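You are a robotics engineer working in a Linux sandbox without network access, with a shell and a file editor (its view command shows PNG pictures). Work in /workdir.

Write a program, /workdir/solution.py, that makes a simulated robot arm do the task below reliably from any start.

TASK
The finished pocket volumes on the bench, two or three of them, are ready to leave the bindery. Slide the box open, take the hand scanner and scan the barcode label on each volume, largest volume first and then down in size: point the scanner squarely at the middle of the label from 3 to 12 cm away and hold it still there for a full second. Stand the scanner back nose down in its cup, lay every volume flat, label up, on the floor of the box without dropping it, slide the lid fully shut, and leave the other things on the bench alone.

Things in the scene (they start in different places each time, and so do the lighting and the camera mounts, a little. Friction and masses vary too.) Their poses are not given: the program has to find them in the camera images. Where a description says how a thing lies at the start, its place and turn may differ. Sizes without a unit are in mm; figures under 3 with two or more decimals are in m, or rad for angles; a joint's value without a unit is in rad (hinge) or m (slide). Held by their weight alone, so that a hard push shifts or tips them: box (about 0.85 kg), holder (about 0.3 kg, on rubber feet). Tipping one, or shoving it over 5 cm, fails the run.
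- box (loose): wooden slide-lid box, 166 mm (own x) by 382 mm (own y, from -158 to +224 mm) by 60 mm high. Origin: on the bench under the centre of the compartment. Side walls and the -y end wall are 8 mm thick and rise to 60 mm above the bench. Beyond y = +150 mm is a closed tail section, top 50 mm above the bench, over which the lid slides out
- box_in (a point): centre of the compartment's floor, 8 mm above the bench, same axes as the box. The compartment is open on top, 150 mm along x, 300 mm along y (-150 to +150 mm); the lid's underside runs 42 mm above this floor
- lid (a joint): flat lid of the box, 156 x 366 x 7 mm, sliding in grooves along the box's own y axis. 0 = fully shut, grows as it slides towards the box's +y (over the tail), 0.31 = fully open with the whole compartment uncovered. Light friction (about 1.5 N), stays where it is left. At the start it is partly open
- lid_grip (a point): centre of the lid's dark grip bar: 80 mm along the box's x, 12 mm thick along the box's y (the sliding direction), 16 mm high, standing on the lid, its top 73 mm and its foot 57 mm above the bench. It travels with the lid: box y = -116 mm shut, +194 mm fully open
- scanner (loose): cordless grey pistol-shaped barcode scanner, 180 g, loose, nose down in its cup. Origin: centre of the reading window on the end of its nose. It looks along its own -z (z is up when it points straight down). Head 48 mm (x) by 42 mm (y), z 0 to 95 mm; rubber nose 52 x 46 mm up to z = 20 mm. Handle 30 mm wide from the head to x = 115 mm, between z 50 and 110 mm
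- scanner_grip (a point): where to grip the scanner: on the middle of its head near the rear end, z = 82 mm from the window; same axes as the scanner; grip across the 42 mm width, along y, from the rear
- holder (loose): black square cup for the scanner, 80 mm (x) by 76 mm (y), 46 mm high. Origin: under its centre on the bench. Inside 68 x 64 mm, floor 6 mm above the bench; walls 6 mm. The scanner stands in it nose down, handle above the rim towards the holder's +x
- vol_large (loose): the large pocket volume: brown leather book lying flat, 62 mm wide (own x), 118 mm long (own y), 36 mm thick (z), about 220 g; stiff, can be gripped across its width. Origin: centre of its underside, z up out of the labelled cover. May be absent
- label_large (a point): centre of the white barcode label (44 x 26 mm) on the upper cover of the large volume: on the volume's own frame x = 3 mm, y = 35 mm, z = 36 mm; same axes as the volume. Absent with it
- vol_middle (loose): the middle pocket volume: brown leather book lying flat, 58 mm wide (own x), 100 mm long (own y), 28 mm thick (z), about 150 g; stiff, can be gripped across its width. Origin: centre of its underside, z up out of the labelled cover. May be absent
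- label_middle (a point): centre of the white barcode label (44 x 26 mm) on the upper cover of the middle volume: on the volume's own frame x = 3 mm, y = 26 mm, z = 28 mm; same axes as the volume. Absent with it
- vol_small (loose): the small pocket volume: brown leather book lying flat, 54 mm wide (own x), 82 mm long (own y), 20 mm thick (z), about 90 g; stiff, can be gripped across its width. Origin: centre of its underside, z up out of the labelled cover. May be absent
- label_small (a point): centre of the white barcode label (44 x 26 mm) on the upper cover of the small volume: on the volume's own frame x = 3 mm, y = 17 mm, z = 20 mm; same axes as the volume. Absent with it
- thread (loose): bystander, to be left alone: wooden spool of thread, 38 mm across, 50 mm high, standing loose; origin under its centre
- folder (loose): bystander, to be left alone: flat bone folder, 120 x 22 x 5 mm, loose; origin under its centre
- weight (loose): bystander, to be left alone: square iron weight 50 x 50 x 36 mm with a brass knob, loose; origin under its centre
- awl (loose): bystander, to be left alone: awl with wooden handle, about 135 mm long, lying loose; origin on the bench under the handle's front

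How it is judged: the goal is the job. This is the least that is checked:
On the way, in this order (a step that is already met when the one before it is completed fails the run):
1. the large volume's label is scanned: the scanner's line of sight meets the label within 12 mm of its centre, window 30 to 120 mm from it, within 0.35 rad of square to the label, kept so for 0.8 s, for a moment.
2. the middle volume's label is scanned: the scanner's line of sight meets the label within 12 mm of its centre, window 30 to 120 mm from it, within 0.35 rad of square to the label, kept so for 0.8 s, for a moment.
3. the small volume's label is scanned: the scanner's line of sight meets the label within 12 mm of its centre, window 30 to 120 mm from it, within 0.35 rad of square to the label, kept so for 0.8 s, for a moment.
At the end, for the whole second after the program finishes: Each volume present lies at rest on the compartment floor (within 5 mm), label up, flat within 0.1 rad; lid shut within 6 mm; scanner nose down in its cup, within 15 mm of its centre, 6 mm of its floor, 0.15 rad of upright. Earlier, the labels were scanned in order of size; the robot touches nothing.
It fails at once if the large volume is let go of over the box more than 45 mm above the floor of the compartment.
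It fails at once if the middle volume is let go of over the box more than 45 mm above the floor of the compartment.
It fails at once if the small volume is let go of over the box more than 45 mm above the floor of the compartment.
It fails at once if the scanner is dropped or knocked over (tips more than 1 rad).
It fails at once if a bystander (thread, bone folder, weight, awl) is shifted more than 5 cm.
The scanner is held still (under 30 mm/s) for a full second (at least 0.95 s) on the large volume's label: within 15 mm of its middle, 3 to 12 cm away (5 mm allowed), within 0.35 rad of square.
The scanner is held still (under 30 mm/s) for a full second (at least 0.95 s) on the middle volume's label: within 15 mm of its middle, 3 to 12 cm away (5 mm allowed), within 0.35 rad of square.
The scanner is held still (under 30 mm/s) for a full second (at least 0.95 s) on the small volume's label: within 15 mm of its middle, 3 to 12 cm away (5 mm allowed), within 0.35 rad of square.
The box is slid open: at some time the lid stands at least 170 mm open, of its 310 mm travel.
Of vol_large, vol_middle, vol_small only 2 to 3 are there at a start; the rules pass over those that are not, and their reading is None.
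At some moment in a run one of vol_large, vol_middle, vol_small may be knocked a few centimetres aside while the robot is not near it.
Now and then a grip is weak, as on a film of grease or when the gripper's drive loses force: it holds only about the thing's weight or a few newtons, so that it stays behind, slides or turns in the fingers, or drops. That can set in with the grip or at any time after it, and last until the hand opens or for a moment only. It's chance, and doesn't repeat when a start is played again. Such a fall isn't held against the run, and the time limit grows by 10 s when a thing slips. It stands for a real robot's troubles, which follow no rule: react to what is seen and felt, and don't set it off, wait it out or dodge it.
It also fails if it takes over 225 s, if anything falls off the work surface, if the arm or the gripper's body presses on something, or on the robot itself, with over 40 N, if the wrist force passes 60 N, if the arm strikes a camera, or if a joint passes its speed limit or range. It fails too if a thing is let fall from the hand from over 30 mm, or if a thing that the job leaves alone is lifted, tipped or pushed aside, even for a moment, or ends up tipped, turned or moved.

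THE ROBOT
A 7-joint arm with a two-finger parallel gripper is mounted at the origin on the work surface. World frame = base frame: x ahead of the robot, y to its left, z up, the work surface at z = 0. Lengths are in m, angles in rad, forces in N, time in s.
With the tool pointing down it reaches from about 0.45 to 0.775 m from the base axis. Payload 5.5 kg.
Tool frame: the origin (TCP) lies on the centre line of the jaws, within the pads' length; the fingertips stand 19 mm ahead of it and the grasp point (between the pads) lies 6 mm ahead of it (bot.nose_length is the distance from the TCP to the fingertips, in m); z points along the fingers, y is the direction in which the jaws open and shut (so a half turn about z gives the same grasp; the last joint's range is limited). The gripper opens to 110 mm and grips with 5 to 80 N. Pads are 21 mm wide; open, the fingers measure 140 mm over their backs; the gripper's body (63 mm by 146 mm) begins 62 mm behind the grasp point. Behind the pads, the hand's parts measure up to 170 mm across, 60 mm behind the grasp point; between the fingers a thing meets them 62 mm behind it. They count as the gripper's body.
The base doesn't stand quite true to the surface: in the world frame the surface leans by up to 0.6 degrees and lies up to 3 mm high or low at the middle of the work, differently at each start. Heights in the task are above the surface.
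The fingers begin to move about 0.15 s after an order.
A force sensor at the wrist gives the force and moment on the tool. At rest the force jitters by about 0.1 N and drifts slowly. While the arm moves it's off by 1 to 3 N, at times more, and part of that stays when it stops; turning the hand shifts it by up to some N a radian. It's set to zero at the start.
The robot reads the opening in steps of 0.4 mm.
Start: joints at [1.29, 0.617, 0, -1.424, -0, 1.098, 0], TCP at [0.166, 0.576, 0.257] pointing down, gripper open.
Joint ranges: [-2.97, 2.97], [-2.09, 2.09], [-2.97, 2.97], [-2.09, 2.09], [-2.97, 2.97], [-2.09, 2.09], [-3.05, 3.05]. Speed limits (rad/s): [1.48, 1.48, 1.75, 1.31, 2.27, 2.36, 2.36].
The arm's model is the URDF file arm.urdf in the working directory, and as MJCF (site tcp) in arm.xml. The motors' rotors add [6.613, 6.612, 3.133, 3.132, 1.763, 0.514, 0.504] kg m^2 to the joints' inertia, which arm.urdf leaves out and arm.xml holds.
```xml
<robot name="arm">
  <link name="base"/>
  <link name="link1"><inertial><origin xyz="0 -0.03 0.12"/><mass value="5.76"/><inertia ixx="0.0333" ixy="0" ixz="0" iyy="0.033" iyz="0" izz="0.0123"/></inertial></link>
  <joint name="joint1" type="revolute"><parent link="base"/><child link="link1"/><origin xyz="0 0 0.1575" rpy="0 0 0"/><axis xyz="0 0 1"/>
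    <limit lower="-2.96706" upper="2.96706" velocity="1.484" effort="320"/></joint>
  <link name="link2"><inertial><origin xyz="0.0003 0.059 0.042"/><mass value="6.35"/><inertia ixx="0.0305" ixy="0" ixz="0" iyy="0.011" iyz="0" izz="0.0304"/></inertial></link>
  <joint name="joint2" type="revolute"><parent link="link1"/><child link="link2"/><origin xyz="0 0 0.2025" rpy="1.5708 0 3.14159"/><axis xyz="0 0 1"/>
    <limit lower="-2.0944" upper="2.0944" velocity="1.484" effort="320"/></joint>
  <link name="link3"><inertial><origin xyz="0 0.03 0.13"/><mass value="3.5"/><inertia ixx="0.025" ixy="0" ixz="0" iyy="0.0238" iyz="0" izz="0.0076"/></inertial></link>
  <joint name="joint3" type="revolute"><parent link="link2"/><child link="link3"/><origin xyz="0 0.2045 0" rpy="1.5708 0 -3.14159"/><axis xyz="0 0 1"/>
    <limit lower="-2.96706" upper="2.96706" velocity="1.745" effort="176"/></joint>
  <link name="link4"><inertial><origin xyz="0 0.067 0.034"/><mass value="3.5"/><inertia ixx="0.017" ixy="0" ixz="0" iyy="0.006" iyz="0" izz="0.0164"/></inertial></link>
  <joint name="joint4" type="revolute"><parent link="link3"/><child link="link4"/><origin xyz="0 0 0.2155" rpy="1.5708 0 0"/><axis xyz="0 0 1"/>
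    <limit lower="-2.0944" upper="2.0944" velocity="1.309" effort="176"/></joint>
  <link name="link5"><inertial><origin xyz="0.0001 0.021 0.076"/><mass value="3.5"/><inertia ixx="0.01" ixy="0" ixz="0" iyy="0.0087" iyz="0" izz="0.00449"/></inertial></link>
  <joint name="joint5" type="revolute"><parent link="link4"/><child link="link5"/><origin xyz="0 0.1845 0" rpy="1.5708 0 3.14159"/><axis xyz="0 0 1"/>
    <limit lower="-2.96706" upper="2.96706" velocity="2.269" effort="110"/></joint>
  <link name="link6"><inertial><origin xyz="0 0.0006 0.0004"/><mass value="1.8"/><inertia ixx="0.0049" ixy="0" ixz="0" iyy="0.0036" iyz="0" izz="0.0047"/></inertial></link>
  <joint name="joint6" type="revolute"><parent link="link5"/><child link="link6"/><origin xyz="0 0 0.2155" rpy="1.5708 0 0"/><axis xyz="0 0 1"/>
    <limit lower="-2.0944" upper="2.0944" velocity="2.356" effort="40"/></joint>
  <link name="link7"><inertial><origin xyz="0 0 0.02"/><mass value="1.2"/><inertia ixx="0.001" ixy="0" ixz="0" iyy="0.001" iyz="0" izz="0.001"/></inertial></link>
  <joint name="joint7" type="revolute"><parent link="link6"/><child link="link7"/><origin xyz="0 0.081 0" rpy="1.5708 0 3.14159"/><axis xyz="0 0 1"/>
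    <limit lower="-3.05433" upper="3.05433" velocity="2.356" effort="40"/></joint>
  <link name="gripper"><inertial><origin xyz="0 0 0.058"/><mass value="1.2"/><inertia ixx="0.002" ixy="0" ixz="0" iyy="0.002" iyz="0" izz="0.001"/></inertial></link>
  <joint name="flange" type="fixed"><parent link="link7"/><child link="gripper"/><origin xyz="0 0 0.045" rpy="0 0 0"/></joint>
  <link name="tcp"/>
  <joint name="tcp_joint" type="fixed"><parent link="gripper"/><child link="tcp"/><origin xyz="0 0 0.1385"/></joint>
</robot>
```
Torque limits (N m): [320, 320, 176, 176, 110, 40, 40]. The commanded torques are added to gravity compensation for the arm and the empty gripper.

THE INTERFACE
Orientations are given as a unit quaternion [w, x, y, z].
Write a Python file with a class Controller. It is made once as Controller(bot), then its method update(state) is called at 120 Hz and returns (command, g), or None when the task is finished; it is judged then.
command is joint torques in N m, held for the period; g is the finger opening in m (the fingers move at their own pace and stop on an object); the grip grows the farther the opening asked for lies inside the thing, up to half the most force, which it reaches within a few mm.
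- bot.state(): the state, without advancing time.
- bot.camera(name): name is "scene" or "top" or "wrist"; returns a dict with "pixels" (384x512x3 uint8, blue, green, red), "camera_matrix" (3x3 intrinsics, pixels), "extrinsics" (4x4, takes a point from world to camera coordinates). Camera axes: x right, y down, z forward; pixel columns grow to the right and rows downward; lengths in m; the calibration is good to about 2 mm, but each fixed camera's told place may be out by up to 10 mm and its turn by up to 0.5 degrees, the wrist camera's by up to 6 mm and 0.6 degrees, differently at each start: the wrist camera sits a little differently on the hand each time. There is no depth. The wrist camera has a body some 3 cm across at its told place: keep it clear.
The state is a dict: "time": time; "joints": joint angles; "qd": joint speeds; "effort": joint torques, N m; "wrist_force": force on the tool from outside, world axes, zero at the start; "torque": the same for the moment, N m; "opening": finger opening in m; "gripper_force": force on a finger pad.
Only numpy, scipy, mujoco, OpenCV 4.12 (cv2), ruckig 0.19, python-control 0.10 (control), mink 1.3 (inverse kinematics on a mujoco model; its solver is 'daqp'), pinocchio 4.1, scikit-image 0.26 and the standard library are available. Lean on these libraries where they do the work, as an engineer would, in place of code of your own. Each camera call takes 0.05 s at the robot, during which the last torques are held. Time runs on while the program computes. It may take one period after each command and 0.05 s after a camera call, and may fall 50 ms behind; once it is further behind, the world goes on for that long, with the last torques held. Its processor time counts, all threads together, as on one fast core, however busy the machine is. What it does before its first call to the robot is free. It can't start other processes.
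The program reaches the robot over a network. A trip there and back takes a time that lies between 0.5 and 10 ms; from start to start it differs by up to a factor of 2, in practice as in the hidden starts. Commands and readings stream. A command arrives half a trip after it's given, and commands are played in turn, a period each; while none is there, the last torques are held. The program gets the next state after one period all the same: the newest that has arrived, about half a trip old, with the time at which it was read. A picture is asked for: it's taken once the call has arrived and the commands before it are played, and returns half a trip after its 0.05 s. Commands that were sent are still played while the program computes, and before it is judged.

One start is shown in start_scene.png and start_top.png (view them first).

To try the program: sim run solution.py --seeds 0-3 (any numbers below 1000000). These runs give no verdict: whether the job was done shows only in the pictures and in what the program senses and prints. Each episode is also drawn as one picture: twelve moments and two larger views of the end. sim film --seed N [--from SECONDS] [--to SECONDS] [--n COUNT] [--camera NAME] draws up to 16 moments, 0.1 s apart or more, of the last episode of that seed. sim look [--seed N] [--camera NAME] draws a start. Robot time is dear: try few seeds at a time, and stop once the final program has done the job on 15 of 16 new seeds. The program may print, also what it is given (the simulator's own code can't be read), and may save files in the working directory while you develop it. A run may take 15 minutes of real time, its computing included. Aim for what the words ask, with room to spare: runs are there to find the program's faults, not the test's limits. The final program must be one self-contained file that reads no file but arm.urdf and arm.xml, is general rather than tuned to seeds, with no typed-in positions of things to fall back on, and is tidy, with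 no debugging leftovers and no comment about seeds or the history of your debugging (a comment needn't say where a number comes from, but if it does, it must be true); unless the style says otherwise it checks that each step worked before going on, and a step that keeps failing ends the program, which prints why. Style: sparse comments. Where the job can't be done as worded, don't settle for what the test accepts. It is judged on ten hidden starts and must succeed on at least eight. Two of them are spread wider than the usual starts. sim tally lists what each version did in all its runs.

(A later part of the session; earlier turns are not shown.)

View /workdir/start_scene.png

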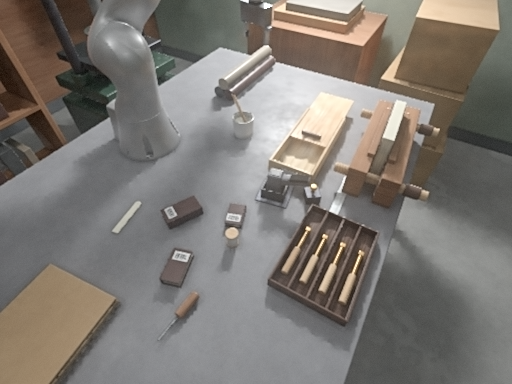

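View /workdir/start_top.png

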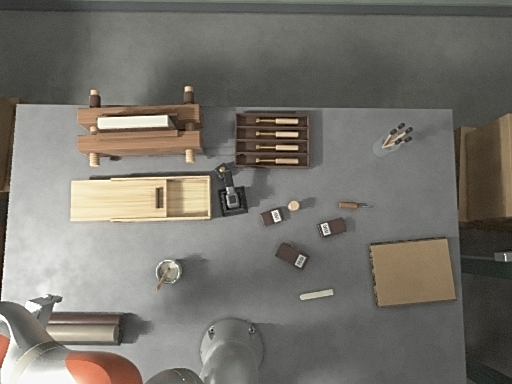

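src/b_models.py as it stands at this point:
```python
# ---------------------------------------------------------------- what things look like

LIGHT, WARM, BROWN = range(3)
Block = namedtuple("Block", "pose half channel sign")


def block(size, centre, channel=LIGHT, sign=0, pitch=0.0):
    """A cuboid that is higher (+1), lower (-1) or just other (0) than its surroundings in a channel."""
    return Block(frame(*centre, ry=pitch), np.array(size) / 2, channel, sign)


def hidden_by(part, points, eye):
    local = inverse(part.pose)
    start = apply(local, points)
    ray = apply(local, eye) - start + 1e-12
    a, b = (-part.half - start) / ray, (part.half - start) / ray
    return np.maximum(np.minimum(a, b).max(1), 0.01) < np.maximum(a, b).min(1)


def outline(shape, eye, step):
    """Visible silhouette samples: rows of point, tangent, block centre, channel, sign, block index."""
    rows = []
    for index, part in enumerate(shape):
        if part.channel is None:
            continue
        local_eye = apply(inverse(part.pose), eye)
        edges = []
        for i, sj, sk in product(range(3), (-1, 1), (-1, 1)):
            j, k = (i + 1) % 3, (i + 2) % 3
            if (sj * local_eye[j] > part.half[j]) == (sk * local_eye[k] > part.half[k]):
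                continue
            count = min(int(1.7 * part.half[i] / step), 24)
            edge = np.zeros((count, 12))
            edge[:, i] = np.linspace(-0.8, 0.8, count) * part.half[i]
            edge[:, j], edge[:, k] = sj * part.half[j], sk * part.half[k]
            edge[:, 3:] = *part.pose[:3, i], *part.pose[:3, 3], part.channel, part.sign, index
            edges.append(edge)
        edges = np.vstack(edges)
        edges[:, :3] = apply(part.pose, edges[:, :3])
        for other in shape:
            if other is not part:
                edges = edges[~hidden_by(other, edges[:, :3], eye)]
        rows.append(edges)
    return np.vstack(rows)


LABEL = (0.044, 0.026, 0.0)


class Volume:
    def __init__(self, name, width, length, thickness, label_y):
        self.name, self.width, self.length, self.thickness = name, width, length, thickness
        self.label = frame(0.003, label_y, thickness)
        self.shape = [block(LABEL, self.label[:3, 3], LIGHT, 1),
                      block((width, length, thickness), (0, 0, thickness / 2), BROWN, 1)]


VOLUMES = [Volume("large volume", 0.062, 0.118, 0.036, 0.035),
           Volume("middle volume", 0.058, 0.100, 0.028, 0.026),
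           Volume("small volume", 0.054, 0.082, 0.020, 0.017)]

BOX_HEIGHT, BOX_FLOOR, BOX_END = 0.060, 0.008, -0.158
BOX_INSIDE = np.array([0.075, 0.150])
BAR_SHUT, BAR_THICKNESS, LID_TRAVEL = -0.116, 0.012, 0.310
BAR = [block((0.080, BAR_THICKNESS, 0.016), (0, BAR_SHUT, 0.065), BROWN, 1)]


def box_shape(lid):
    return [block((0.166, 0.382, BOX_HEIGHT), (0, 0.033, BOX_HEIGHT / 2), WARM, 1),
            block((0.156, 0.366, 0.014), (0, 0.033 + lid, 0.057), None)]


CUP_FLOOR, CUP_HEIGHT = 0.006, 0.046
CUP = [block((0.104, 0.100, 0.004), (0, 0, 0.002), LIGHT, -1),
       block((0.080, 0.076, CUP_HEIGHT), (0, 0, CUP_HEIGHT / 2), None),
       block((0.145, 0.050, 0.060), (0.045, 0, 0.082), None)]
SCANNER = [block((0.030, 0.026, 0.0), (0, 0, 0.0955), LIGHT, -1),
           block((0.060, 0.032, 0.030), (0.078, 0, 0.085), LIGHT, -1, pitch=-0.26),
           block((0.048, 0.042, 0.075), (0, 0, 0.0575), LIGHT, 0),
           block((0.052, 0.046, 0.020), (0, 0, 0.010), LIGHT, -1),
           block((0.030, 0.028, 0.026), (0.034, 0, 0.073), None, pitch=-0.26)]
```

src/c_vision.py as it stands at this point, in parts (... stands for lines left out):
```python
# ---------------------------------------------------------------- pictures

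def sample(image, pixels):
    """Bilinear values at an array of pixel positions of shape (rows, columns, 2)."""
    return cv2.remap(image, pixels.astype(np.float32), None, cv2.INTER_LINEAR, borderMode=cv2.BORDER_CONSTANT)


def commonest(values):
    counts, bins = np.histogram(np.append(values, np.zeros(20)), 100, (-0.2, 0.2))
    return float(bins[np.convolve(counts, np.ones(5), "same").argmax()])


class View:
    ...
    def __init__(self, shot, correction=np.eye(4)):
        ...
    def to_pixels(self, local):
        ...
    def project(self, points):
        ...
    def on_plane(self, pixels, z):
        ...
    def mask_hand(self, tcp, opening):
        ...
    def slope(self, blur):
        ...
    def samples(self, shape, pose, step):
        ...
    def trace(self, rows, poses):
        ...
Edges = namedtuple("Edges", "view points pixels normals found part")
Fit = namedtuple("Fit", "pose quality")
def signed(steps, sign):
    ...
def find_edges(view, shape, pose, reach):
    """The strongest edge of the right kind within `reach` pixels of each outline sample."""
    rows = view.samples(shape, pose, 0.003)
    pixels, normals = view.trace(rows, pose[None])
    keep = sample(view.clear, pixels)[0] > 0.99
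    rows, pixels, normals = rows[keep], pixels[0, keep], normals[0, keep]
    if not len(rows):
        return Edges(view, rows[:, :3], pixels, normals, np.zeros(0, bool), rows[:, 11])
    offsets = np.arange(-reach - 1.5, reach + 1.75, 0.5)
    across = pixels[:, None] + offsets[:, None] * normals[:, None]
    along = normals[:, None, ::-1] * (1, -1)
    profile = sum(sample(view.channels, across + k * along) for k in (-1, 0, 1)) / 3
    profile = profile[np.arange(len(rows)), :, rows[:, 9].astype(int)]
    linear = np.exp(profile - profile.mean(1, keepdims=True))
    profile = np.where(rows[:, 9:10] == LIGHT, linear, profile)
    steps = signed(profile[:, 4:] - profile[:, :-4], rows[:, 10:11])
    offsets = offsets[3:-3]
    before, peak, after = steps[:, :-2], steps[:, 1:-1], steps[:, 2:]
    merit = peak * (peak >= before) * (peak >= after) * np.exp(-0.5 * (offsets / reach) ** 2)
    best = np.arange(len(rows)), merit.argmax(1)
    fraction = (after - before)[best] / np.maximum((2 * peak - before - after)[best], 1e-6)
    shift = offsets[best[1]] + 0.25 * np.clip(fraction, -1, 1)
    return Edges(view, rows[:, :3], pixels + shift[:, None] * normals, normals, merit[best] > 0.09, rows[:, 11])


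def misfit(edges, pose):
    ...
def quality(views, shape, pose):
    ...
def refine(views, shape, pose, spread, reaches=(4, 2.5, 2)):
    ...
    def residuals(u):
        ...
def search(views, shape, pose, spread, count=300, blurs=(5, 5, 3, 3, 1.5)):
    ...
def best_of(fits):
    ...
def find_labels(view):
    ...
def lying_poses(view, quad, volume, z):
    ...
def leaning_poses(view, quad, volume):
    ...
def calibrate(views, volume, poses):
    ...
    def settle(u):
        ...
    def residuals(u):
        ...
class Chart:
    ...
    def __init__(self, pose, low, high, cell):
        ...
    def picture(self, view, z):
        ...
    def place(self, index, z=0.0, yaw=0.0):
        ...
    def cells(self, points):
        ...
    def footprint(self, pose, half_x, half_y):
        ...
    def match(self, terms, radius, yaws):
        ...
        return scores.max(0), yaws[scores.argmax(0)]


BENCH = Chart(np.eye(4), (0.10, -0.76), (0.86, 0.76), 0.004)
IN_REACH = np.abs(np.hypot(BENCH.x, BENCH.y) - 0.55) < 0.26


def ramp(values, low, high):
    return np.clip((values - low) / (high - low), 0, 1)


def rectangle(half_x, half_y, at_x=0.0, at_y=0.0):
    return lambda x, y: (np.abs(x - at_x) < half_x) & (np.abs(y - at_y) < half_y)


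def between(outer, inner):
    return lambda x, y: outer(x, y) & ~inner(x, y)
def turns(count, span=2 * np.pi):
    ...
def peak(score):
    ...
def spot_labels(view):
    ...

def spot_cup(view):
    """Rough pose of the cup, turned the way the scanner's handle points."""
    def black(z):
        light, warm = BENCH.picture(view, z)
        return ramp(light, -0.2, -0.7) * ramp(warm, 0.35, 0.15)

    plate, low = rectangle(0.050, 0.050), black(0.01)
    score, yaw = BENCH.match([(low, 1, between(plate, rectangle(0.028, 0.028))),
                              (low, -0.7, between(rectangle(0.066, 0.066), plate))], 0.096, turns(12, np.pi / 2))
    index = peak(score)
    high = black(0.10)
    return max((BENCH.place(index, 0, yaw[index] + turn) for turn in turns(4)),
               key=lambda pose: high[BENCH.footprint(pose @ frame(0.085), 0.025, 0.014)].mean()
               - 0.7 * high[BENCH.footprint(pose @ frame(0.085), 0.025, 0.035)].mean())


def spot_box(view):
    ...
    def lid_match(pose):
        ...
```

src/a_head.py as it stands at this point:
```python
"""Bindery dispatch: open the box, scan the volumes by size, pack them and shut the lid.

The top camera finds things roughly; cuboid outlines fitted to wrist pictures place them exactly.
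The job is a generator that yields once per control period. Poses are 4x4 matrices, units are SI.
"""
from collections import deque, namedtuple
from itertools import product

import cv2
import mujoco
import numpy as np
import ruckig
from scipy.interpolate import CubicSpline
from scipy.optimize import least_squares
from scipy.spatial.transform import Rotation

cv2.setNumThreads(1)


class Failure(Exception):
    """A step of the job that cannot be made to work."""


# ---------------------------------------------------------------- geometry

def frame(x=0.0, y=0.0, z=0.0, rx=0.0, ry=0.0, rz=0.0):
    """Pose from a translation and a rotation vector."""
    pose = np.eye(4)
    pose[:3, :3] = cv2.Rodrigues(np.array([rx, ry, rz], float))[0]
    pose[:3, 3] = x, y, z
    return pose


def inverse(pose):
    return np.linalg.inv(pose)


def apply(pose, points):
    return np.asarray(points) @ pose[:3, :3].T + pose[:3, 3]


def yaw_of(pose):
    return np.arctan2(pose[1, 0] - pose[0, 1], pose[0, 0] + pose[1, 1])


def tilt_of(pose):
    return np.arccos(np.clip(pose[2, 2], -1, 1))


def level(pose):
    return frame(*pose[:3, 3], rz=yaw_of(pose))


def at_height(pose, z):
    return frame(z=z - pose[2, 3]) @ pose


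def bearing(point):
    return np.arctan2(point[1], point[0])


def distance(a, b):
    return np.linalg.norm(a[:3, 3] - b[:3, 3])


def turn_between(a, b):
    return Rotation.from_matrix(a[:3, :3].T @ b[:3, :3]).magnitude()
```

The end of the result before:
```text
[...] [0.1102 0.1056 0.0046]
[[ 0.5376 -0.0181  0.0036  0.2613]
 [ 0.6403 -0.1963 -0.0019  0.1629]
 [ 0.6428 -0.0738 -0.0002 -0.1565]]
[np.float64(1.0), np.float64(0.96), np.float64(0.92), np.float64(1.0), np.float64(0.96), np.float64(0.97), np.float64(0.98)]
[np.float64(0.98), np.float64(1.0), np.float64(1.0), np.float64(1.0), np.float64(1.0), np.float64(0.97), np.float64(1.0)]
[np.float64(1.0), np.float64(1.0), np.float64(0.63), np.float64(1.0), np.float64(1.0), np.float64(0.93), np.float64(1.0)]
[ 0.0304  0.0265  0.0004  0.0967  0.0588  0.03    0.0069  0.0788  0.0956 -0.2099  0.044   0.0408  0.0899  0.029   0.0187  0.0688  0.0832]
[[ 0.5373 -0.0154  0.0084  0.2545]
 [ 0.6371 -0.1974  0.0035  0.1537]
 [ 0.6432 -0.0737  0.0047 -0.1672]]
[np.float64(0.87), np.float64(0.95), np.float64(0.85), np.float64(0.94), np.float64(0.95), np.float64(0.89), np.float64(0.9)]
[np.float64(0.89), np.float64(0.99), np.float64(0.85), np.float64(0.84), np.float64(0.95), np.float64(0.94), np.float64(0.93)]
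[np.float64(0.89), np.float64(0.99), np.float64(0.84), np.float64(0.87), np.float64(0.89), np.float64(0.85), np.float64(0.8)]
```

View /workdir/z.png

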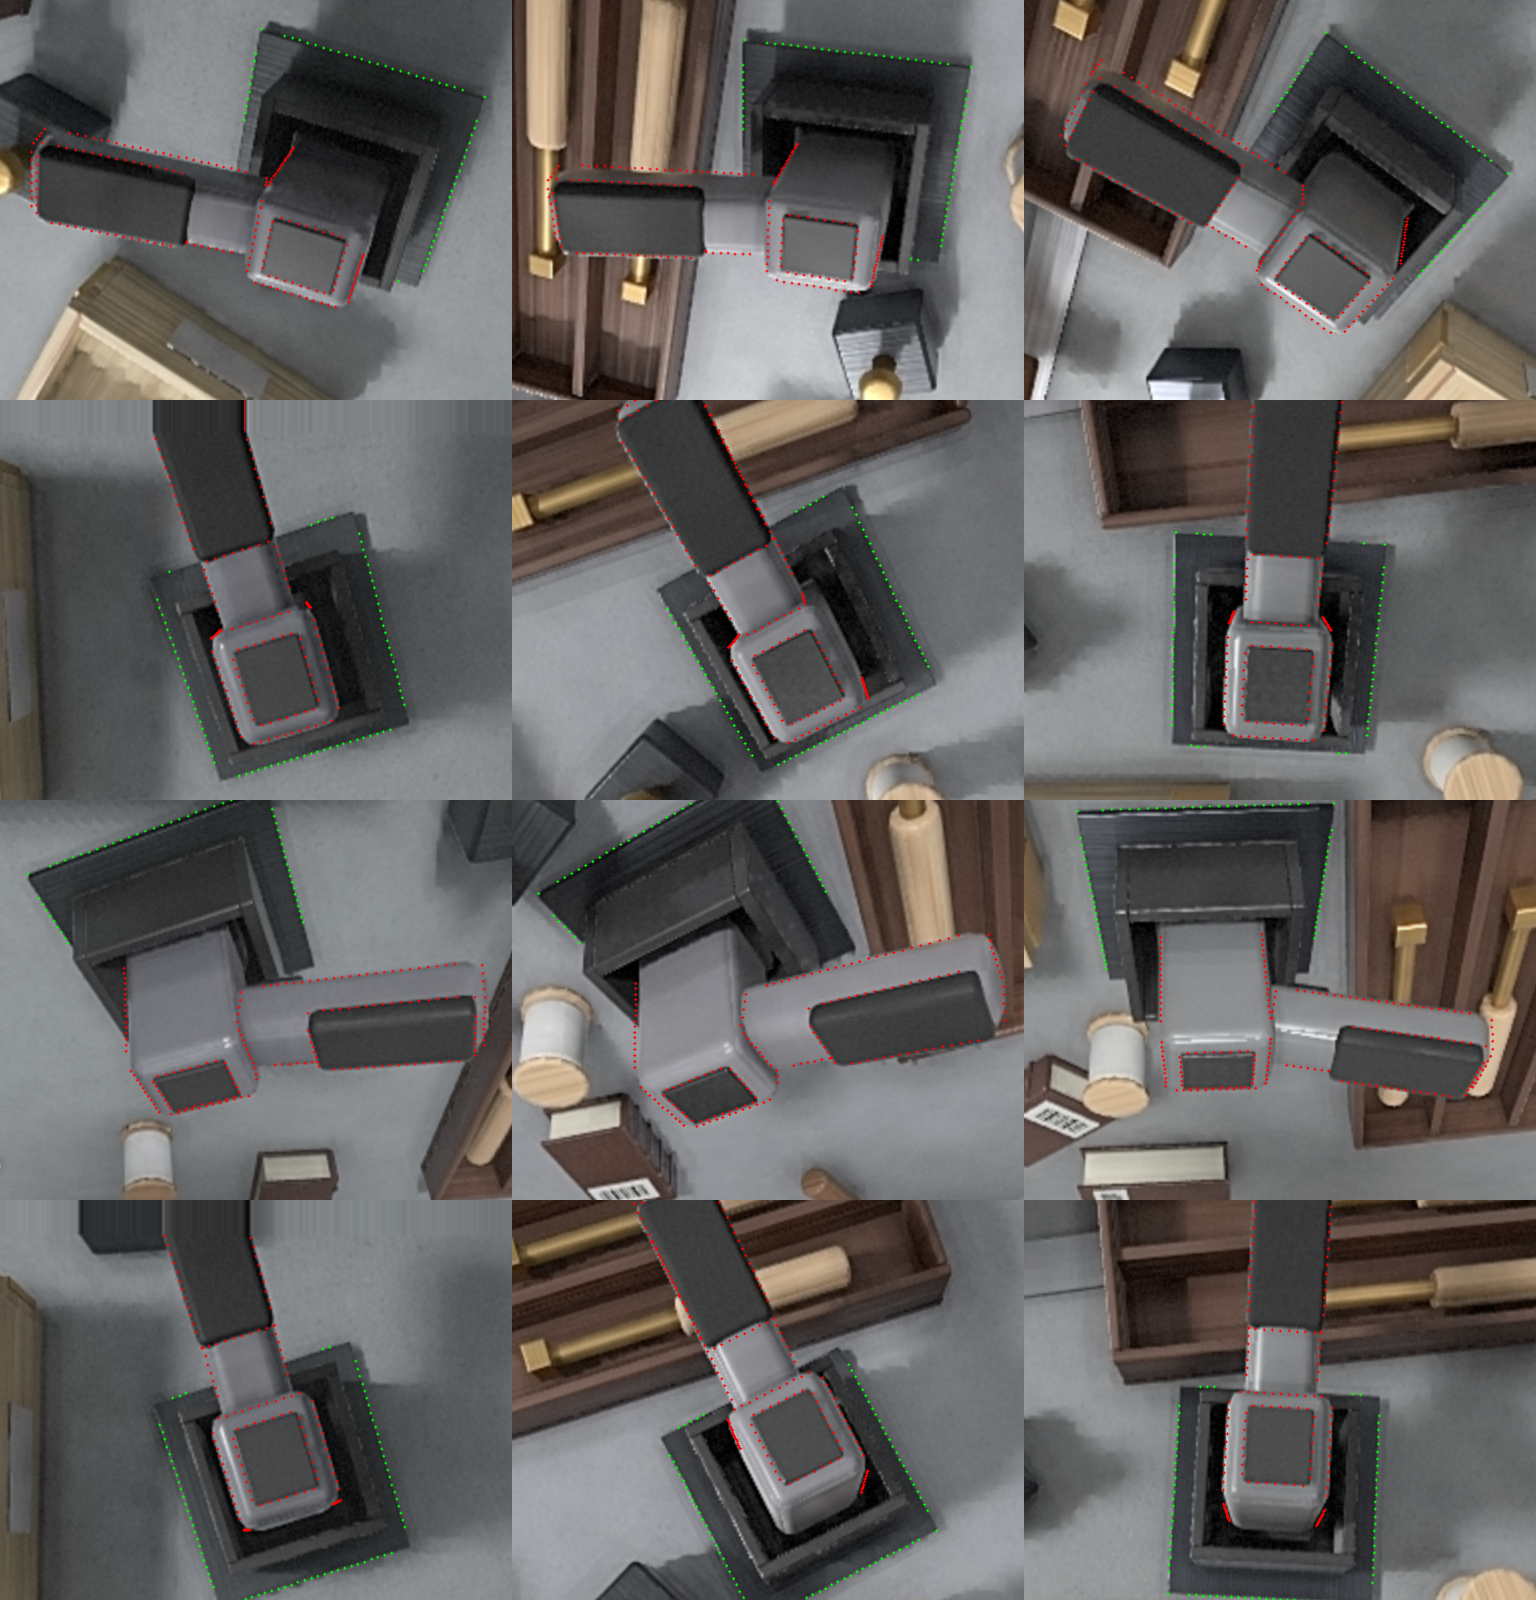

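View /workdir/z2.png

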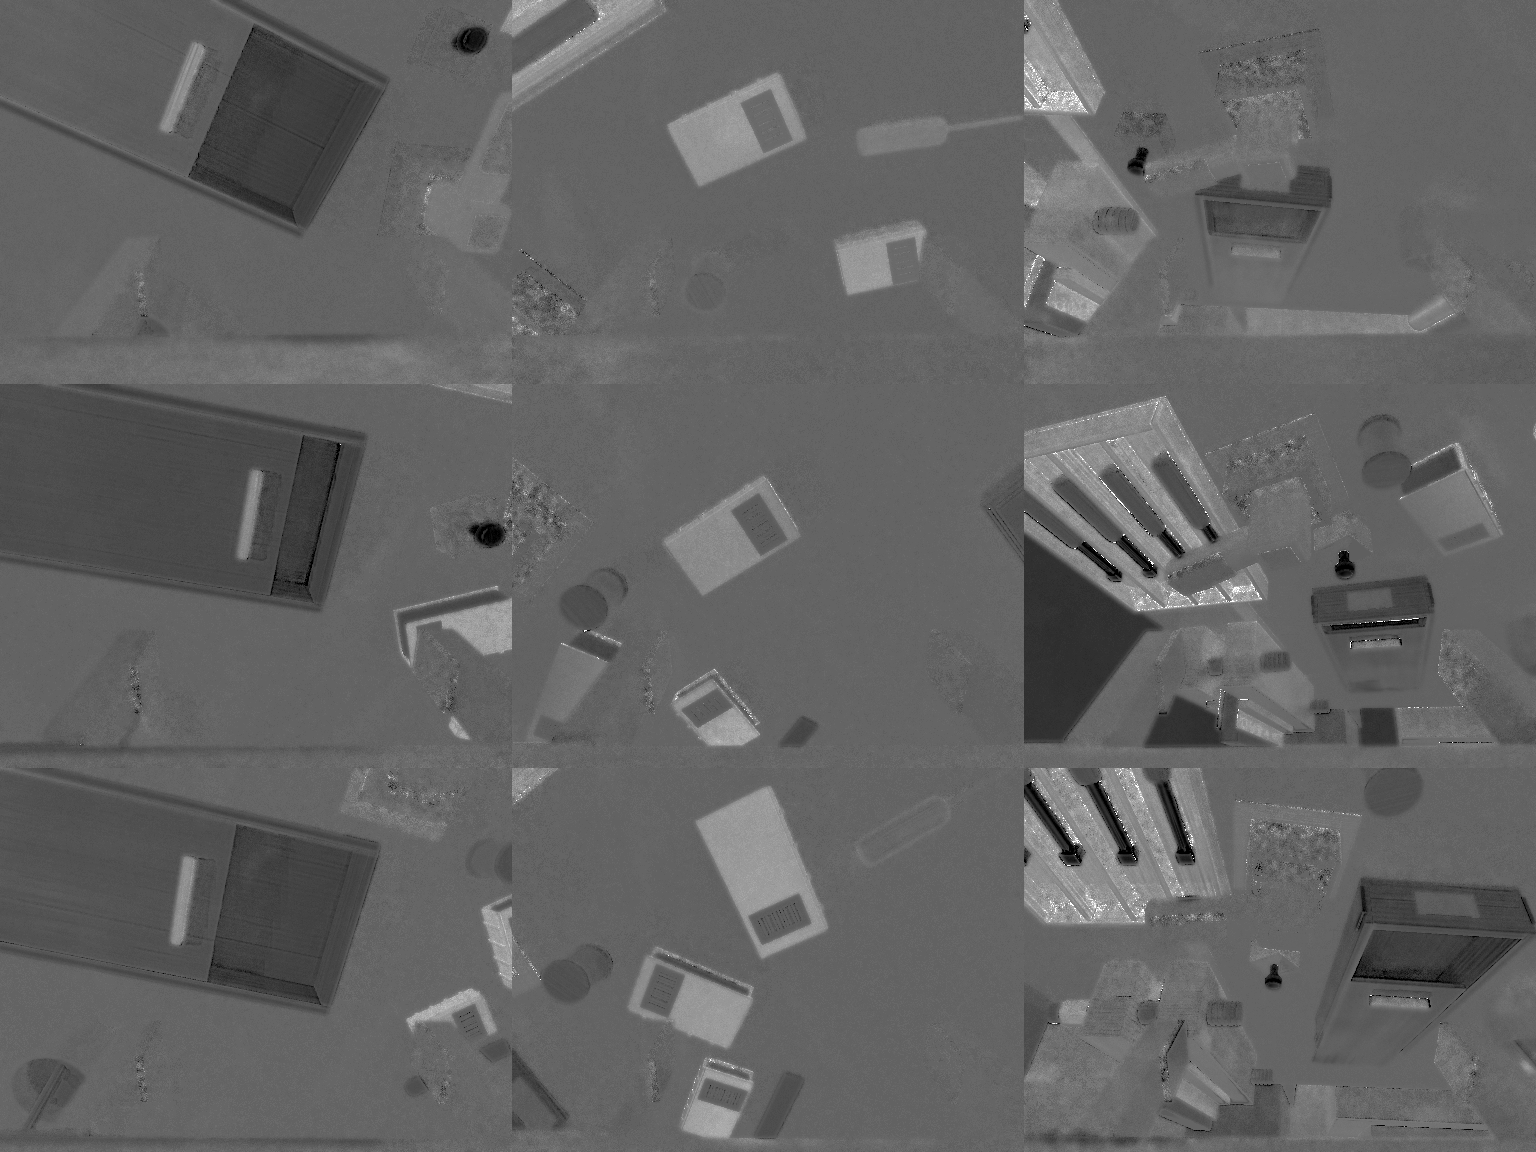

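```bash
cd /workdir; python - <<'EOF'
s=open('src/b_models.py').read()
s=s[:s.index("CUP_FLOOR, CUP_HEIGHT")]+'''CUP_FLOOR, CUP_HEIGHT = 0.006, 0.046
CUP = [block((0.110, 0.106, 0.005), (0, 0, 0.0025), LIGHT, -1),
       block((0.080, 0.076, CUP_HEIGHT), (0, 0, CUP_HEIGHT / 2), None),
       block((0.145, 0.050, 0.060), (0.045, 0, 0.082), None)]

# Rear panel, handle pad, head, handle and nose; rounded parts look a little smaller than they are.
SCANNER = [block((0.030, 0.0265, 0.0), (0, 0, 0.096), LIGHT, -1),
           block((0.059, 0.030, 0.007), (0.0785, 0, 0.095), LIGHT, -1, pitch=-0.21),
           block((0.045, 0.041, 0.073), (0, 0, 0.0565)),
           block((0.090, 0.029, 0.019), (0.0685, 0, 0.0825), pitch=-0.21),
           block((0.051, 0.045, 0.020), (0, 0, 0.010), LIGHT, -1)]
SCANNER_IN_CUP = SCANNER[:4] + [block((0.080, 0.076, 0.040), (0, 0, 0.020), None)]
SCANNER_WIDTH = 0.042


'''
open('src/b_models.py','w').write(s)
s=open('src/c_vision.py').read()
s=s.replace("rectangle(0.050, 0.050), black","rectangle(0.053, 0.053), black").replace("rectangle(0.066, 0.066), plate","rectangle(0.068, 0.068), plate")
open('src/c_vision.py','w').write(s)
EOF
python t3.py | grep -v float64; (sed -n '1,/^    return make(p)/p' t4.py; cat <<'EOF'
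for d in D: d['bar']=at_height(d['bar'],d['box'][2,3])
bar=fitdims(lambda p:[block((p[0],p[1],p[2]),(0,BAR_SHUT,p[3]),BROWN,1)],[.08,.011,.012,.066],'bar',lambda d:d['B']+d['S'][5:6],np.array([d['box'][2,3] for d in D]))
ims=[]
for d in D:
    print(vec(inverse(d['box'])@d['bar']))
    for v in d['B']+d['S'][5:6]:
        im=cv2.resize(v.pixels,None,fx=4,fy=4); draw(im,v,bar,d['bar'],k=4); ims.append(cv2.getRectSubPix(im,(512,460),tuple(4*v.project(apply(d['bar'],(0,BAR_SHUT,.06))))))
    for v,off in zip(d['H'],[0,0,.012,.012]):
        P=v.T@inverse(frame(off,0,.086)@DOWN); t=time.time()
        f=search([v],SCANNER[:4],P,[.003,.001,.004,.005,.04,.01],blurs=(5,3,1.5)); print(vec(inverse(P)@f.pose),f.quality,time.time()-t)
cv2.imwrite('z.png',grid(ims,3))
EOF
) > t5.py; python t5.py
```

View /workdir/z.png

```text
max track [0.0007 0.0005 0.0007]
[ 0.5376 -0.018   0.0032  0.      0.      0.2635] 0.9625668449197861 [ 0.5373 -0.0155  0.0092  0.      0.      0.2539] 0.8248847926267281
[ 0.5556  0.256   0.      0.      0.     -0.1109] [ 0.5594  0.2653  0.0013  0.      0.     -0.1014] 0.9557522123893806 0.12000000000000001 [-0.0012  0.1174 -0.0013  0.      0.      0.0062] 0.5775862068965517
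max track [0.0007 0.0011 0.0008]
[ 0.6404 -0.1962 -0.0019  0.      0.      0.1635] 0.9943502824858758 [ 0.6372 -0.1974  0.0041  0.      0.      0.1539] 0.8534743202416919
[0.5667 0.172  0.     0.     0.     0.02  ] [0.5652 0.1894 0.0006 0.     0.     0.0197] 1.0 0.05199999999999998 [-0.0027  0.0437 -0.004   0.      0.      0.0015] 0.6724137931034483
max track [0.0002 0.0006 0.0006]
[ 0.6428 -0.0739 -0.0004  0.      0.     -0.1568] 0.877906976744186 [ 0.6436 -0.0739  0.0055  0.      0.     -0.1676] 0.8483920367534457
[ 0.5156  0.116   0.      0.      0.     -0.1   ] [ 0.5045  0.1241  0.0037  0.      0.     -0.0952] 1.0 0.12000000000000001 [ 0.0026  0.1132 -0.0072  0.      0.     -0.0066] 0.5862068965517241
[0.0751 0.0115 0.0071 0.0643]
[[ 0.572   0.3818  0.0035 -0.0929]
 [ 0.5641  0.2328  0.0006  0.023 ]
 [ 0.5151  0.2369  0.0016 -0.0964]]
[np.float64(0.87), np.float64(0.92), np.float64(0.42)]
[np.float64(0.94), np.float64(1.0), np.float64(0.92)]
[np.float64(0.88), np.float64(1.0), np.float64(0.88)]
[0.0008 0.1172 0.0022 0.     0.     0.0085]
Traceback (most recent call last):
  File "/workdir/t5.py", line 31, in <module>
    P=v.T@inverse(frame(off,0,.086)@DOWN); t=time.time()
                                    ^^^^
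NameError: name 'DOWN' is not defined. Did you mean: 'BROWN'?
```

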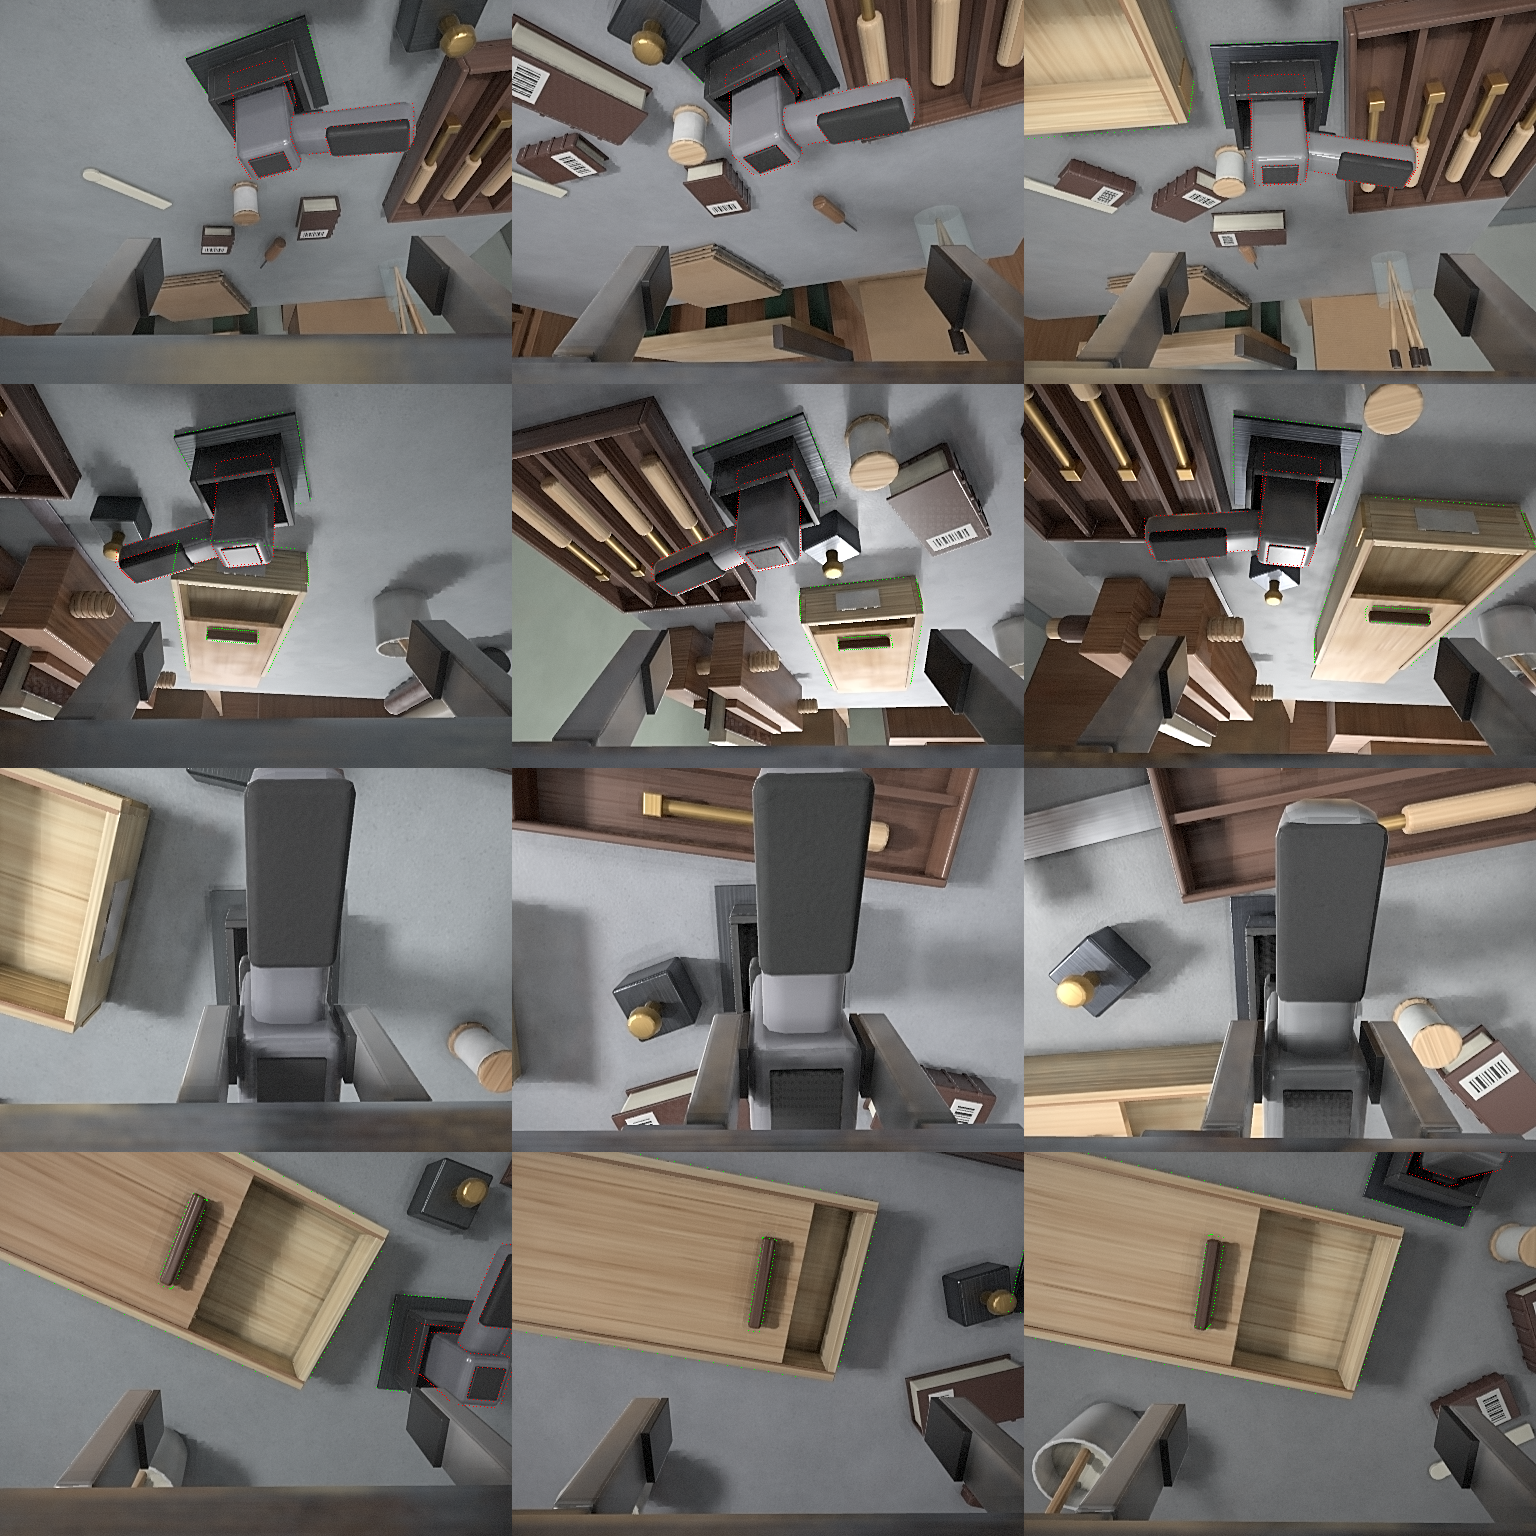

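```bash
cd /workdir; sed -i 's/\[abc\]_/[a-e]_/' tl.py; python - <<'EOF'
s=open('src/c_vision.py').read()
a=s.index("    profile = profile[np.arange(len(rows))"); b=s.index("    offsets = offsets[3:-3]")
s=s[:a]+'''    profile[..., LIGHT] = np.exp(profile[..., LIGHT] - profile[..., LIGHT].mean(1, keepdims=True))
    changes = profile[:, 4:] - profile[:, :-4]
    steps = signed(changes[np.arange(len(rows)), :, rows[:, 9].astype(int)], rows[:, 10:11])
    # Colour tells which edge it is, but brightness tells better where it lies.
    nearby = ramp(maximum_filter1d(steps, 3, axis=1), 0.1, 0.3) * (rows[:, 9:10] != LIGHT)
    steps = steps + 1.5 * nearby * np.abs(changes[..., LIGHT])
'''+s[b:]
r='''def ramp(values, low, high):
    return np.clip((values - low) / (high - low), 0, 1)


'''
s=s.replace(r,'').replace("def commonest",r+"def commonest")
open('src/c_vision.py','w').write(s)
s=open('src/a_head.py').read().replace("from scipy.optimize","from scipy.ndimage import maximum_filter1d\nfrom scipy.optimize"); open('src/a_head.py','w').write(s)
EOF
python t3.py | sed 's/np.float64//g'; python t5.py| sed 's/np.float64//g'
```

View /workdir/z.png

```text
max track [0.0007 0.0005 0.0007]
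[ 0.0009  0.0021 -0.0043  0.004   0.0003  0.0045] [((0.04), (0.1), (-0.07)), ((0.09), (0.07), (-0.11)), ((0.04), (0.11), (-0.04)), ((0.05), (0.09), (0.02))]
[ 0.5376 -0.0179  0.0031  0.      0.      0.2628] 0.9625668449197861 [ 0.5374 -0.0155  0.0091  0.      0.      0.2534] 0.8233486943164362
[ 0.5556  0.256   0.      0.      0.     -0.1109] [ 0.5609  0.2666  0.0023  0.      0.     -0.1008] 0.9821428571428571 0.12000000000000001 [-0.0021  0.1162 -0.0036  0.      0.      0.0033] 0.6206896551724138
max track [0.0007 0.0011 0.0008]
[ 0.     -0.0017  0.0014  0.0005  0.0039  0.0012] [((0.17), (0.08), (-0.19)), ((0.22), (0.11), (-0.12)), ((0.1), (0.09), (-0.24)), ((0.07), (0.13), (-0.27))]
[ 0.6404 -0.1962 -0.0019  0.      0.      0.1632] 0.9943502824858758 [ 0.6373 -0.1974  0.004   0.      0.      0.1539] 0.8534743202416919
[0.5667 0.172  0.     0.     0.     0.02  ] [ 0.5649  0.1896 -0.0019  0.      0.      0.0189] 1.0 0.05199999999999998 [-0.0017  0.0436 -0.0015  0.      0.     -0.0007] 0.6379310344827587
max track [0.0002 0.0006 0.0006]
[-0.0002 -0.0047 -0.0017  0.0018 -0.002  -0.006 ] [((0.06), (0.11), (-0.27)), ((0.03), (0.1), (-0.28)), ((0.05), (0.07), (-0.58)), ((0.04), (0.08), (-0.33))]
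[ 0.6429 -0.0739 -0.0003  0.      0.     -0.1565] 0.877906976744186 [ 0.6437 -0.0739  0.0054  0.      0.     -0.1675] 0.8499234303215927
[ 0.5156  0.116   0.      0.      0.     -0.1   ] [ 0.504   0.1239  0.0001  0.      0.     -0.0956] 1.0 0.12000000000000001 [-0.0011  0.1133 -0.0028  0.      0.     -0.0046] 0.5086206896551724
[0.0768 0.011  0.0078 0.0657]
[[ 0.5726  0.3821  0.0022 -0.1009]
 [ 0.5642  0.2333 -0.0013  0.0207]
 [ 0.5159  0.2375 -0.0004 -0.102 ]]
[(0.92), (0.96), (0.42)]
[(0.92), (0.98), (0.92)]
[(0.94), (0.96), (0.88)]
[-0.      0.1161 -0.0001  0.      0.     -0.0001]
[-0.0031 -0.0004  0.0004 -0.0111  0.0222 -0.0004] 0.7522935779816514 0.04724407196044922
[-0.002   0.0003  0.0005  0.0023  0.0117  0.0099] 0.8348623853211009 0.051458120346069336
[-0.0044 -0.0009 -0.0089 -0.0021  0.0049 -0.0104] 0.580952380952381 0.04946613311767578
[-0.0044 -0.0007 -0.0088 -0.      0.0051 -0.0104] 0.580952380952381 0.052403926849365234
[0.0001 0.0437 0.0006 0.     0.     0.0017]
[-0.0023  0.0006 -0.0017  0.0069  0.0208  0.0099] 0.7142857142857143 0.04798388481140137
[ 0.0007 -0.0005  0.001  -0.0043  0.0023  0.0245] 0.8135593220338984 0.049098968505859375
[-0.0018 -0.0006 -0.0063  0.001  -0.0001  0.0061] 0.5185185185185185 0.046647071838378906
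[-0.0072 -0.     -0.0016  0.0054  0.0636 -0.0001] 0.7596153846153846 0.047524452209472656
[ 0.001   0.1143 -0.0005  0.      0.     -0.0063]
[-0.0032  0.0011 -0.0026  0.0104  0.0166  0.0095] 0.8548387096774194 0.0491480827331543
[-0.0006 -0.     -0.0014 -0.0015 -0.0024  0.0165] 0.9349593495934959 0.04816865921020508
[ 0.0019 -0.0002 -0.0054  0.0015 -0.0253 -0.0029] 0.5169491525423728 0.04805612564086914
[ 0.0055 -0.0001 -0.006   0.0033 -0.0694  0.0086] 0.6 0.0487523078918457
```

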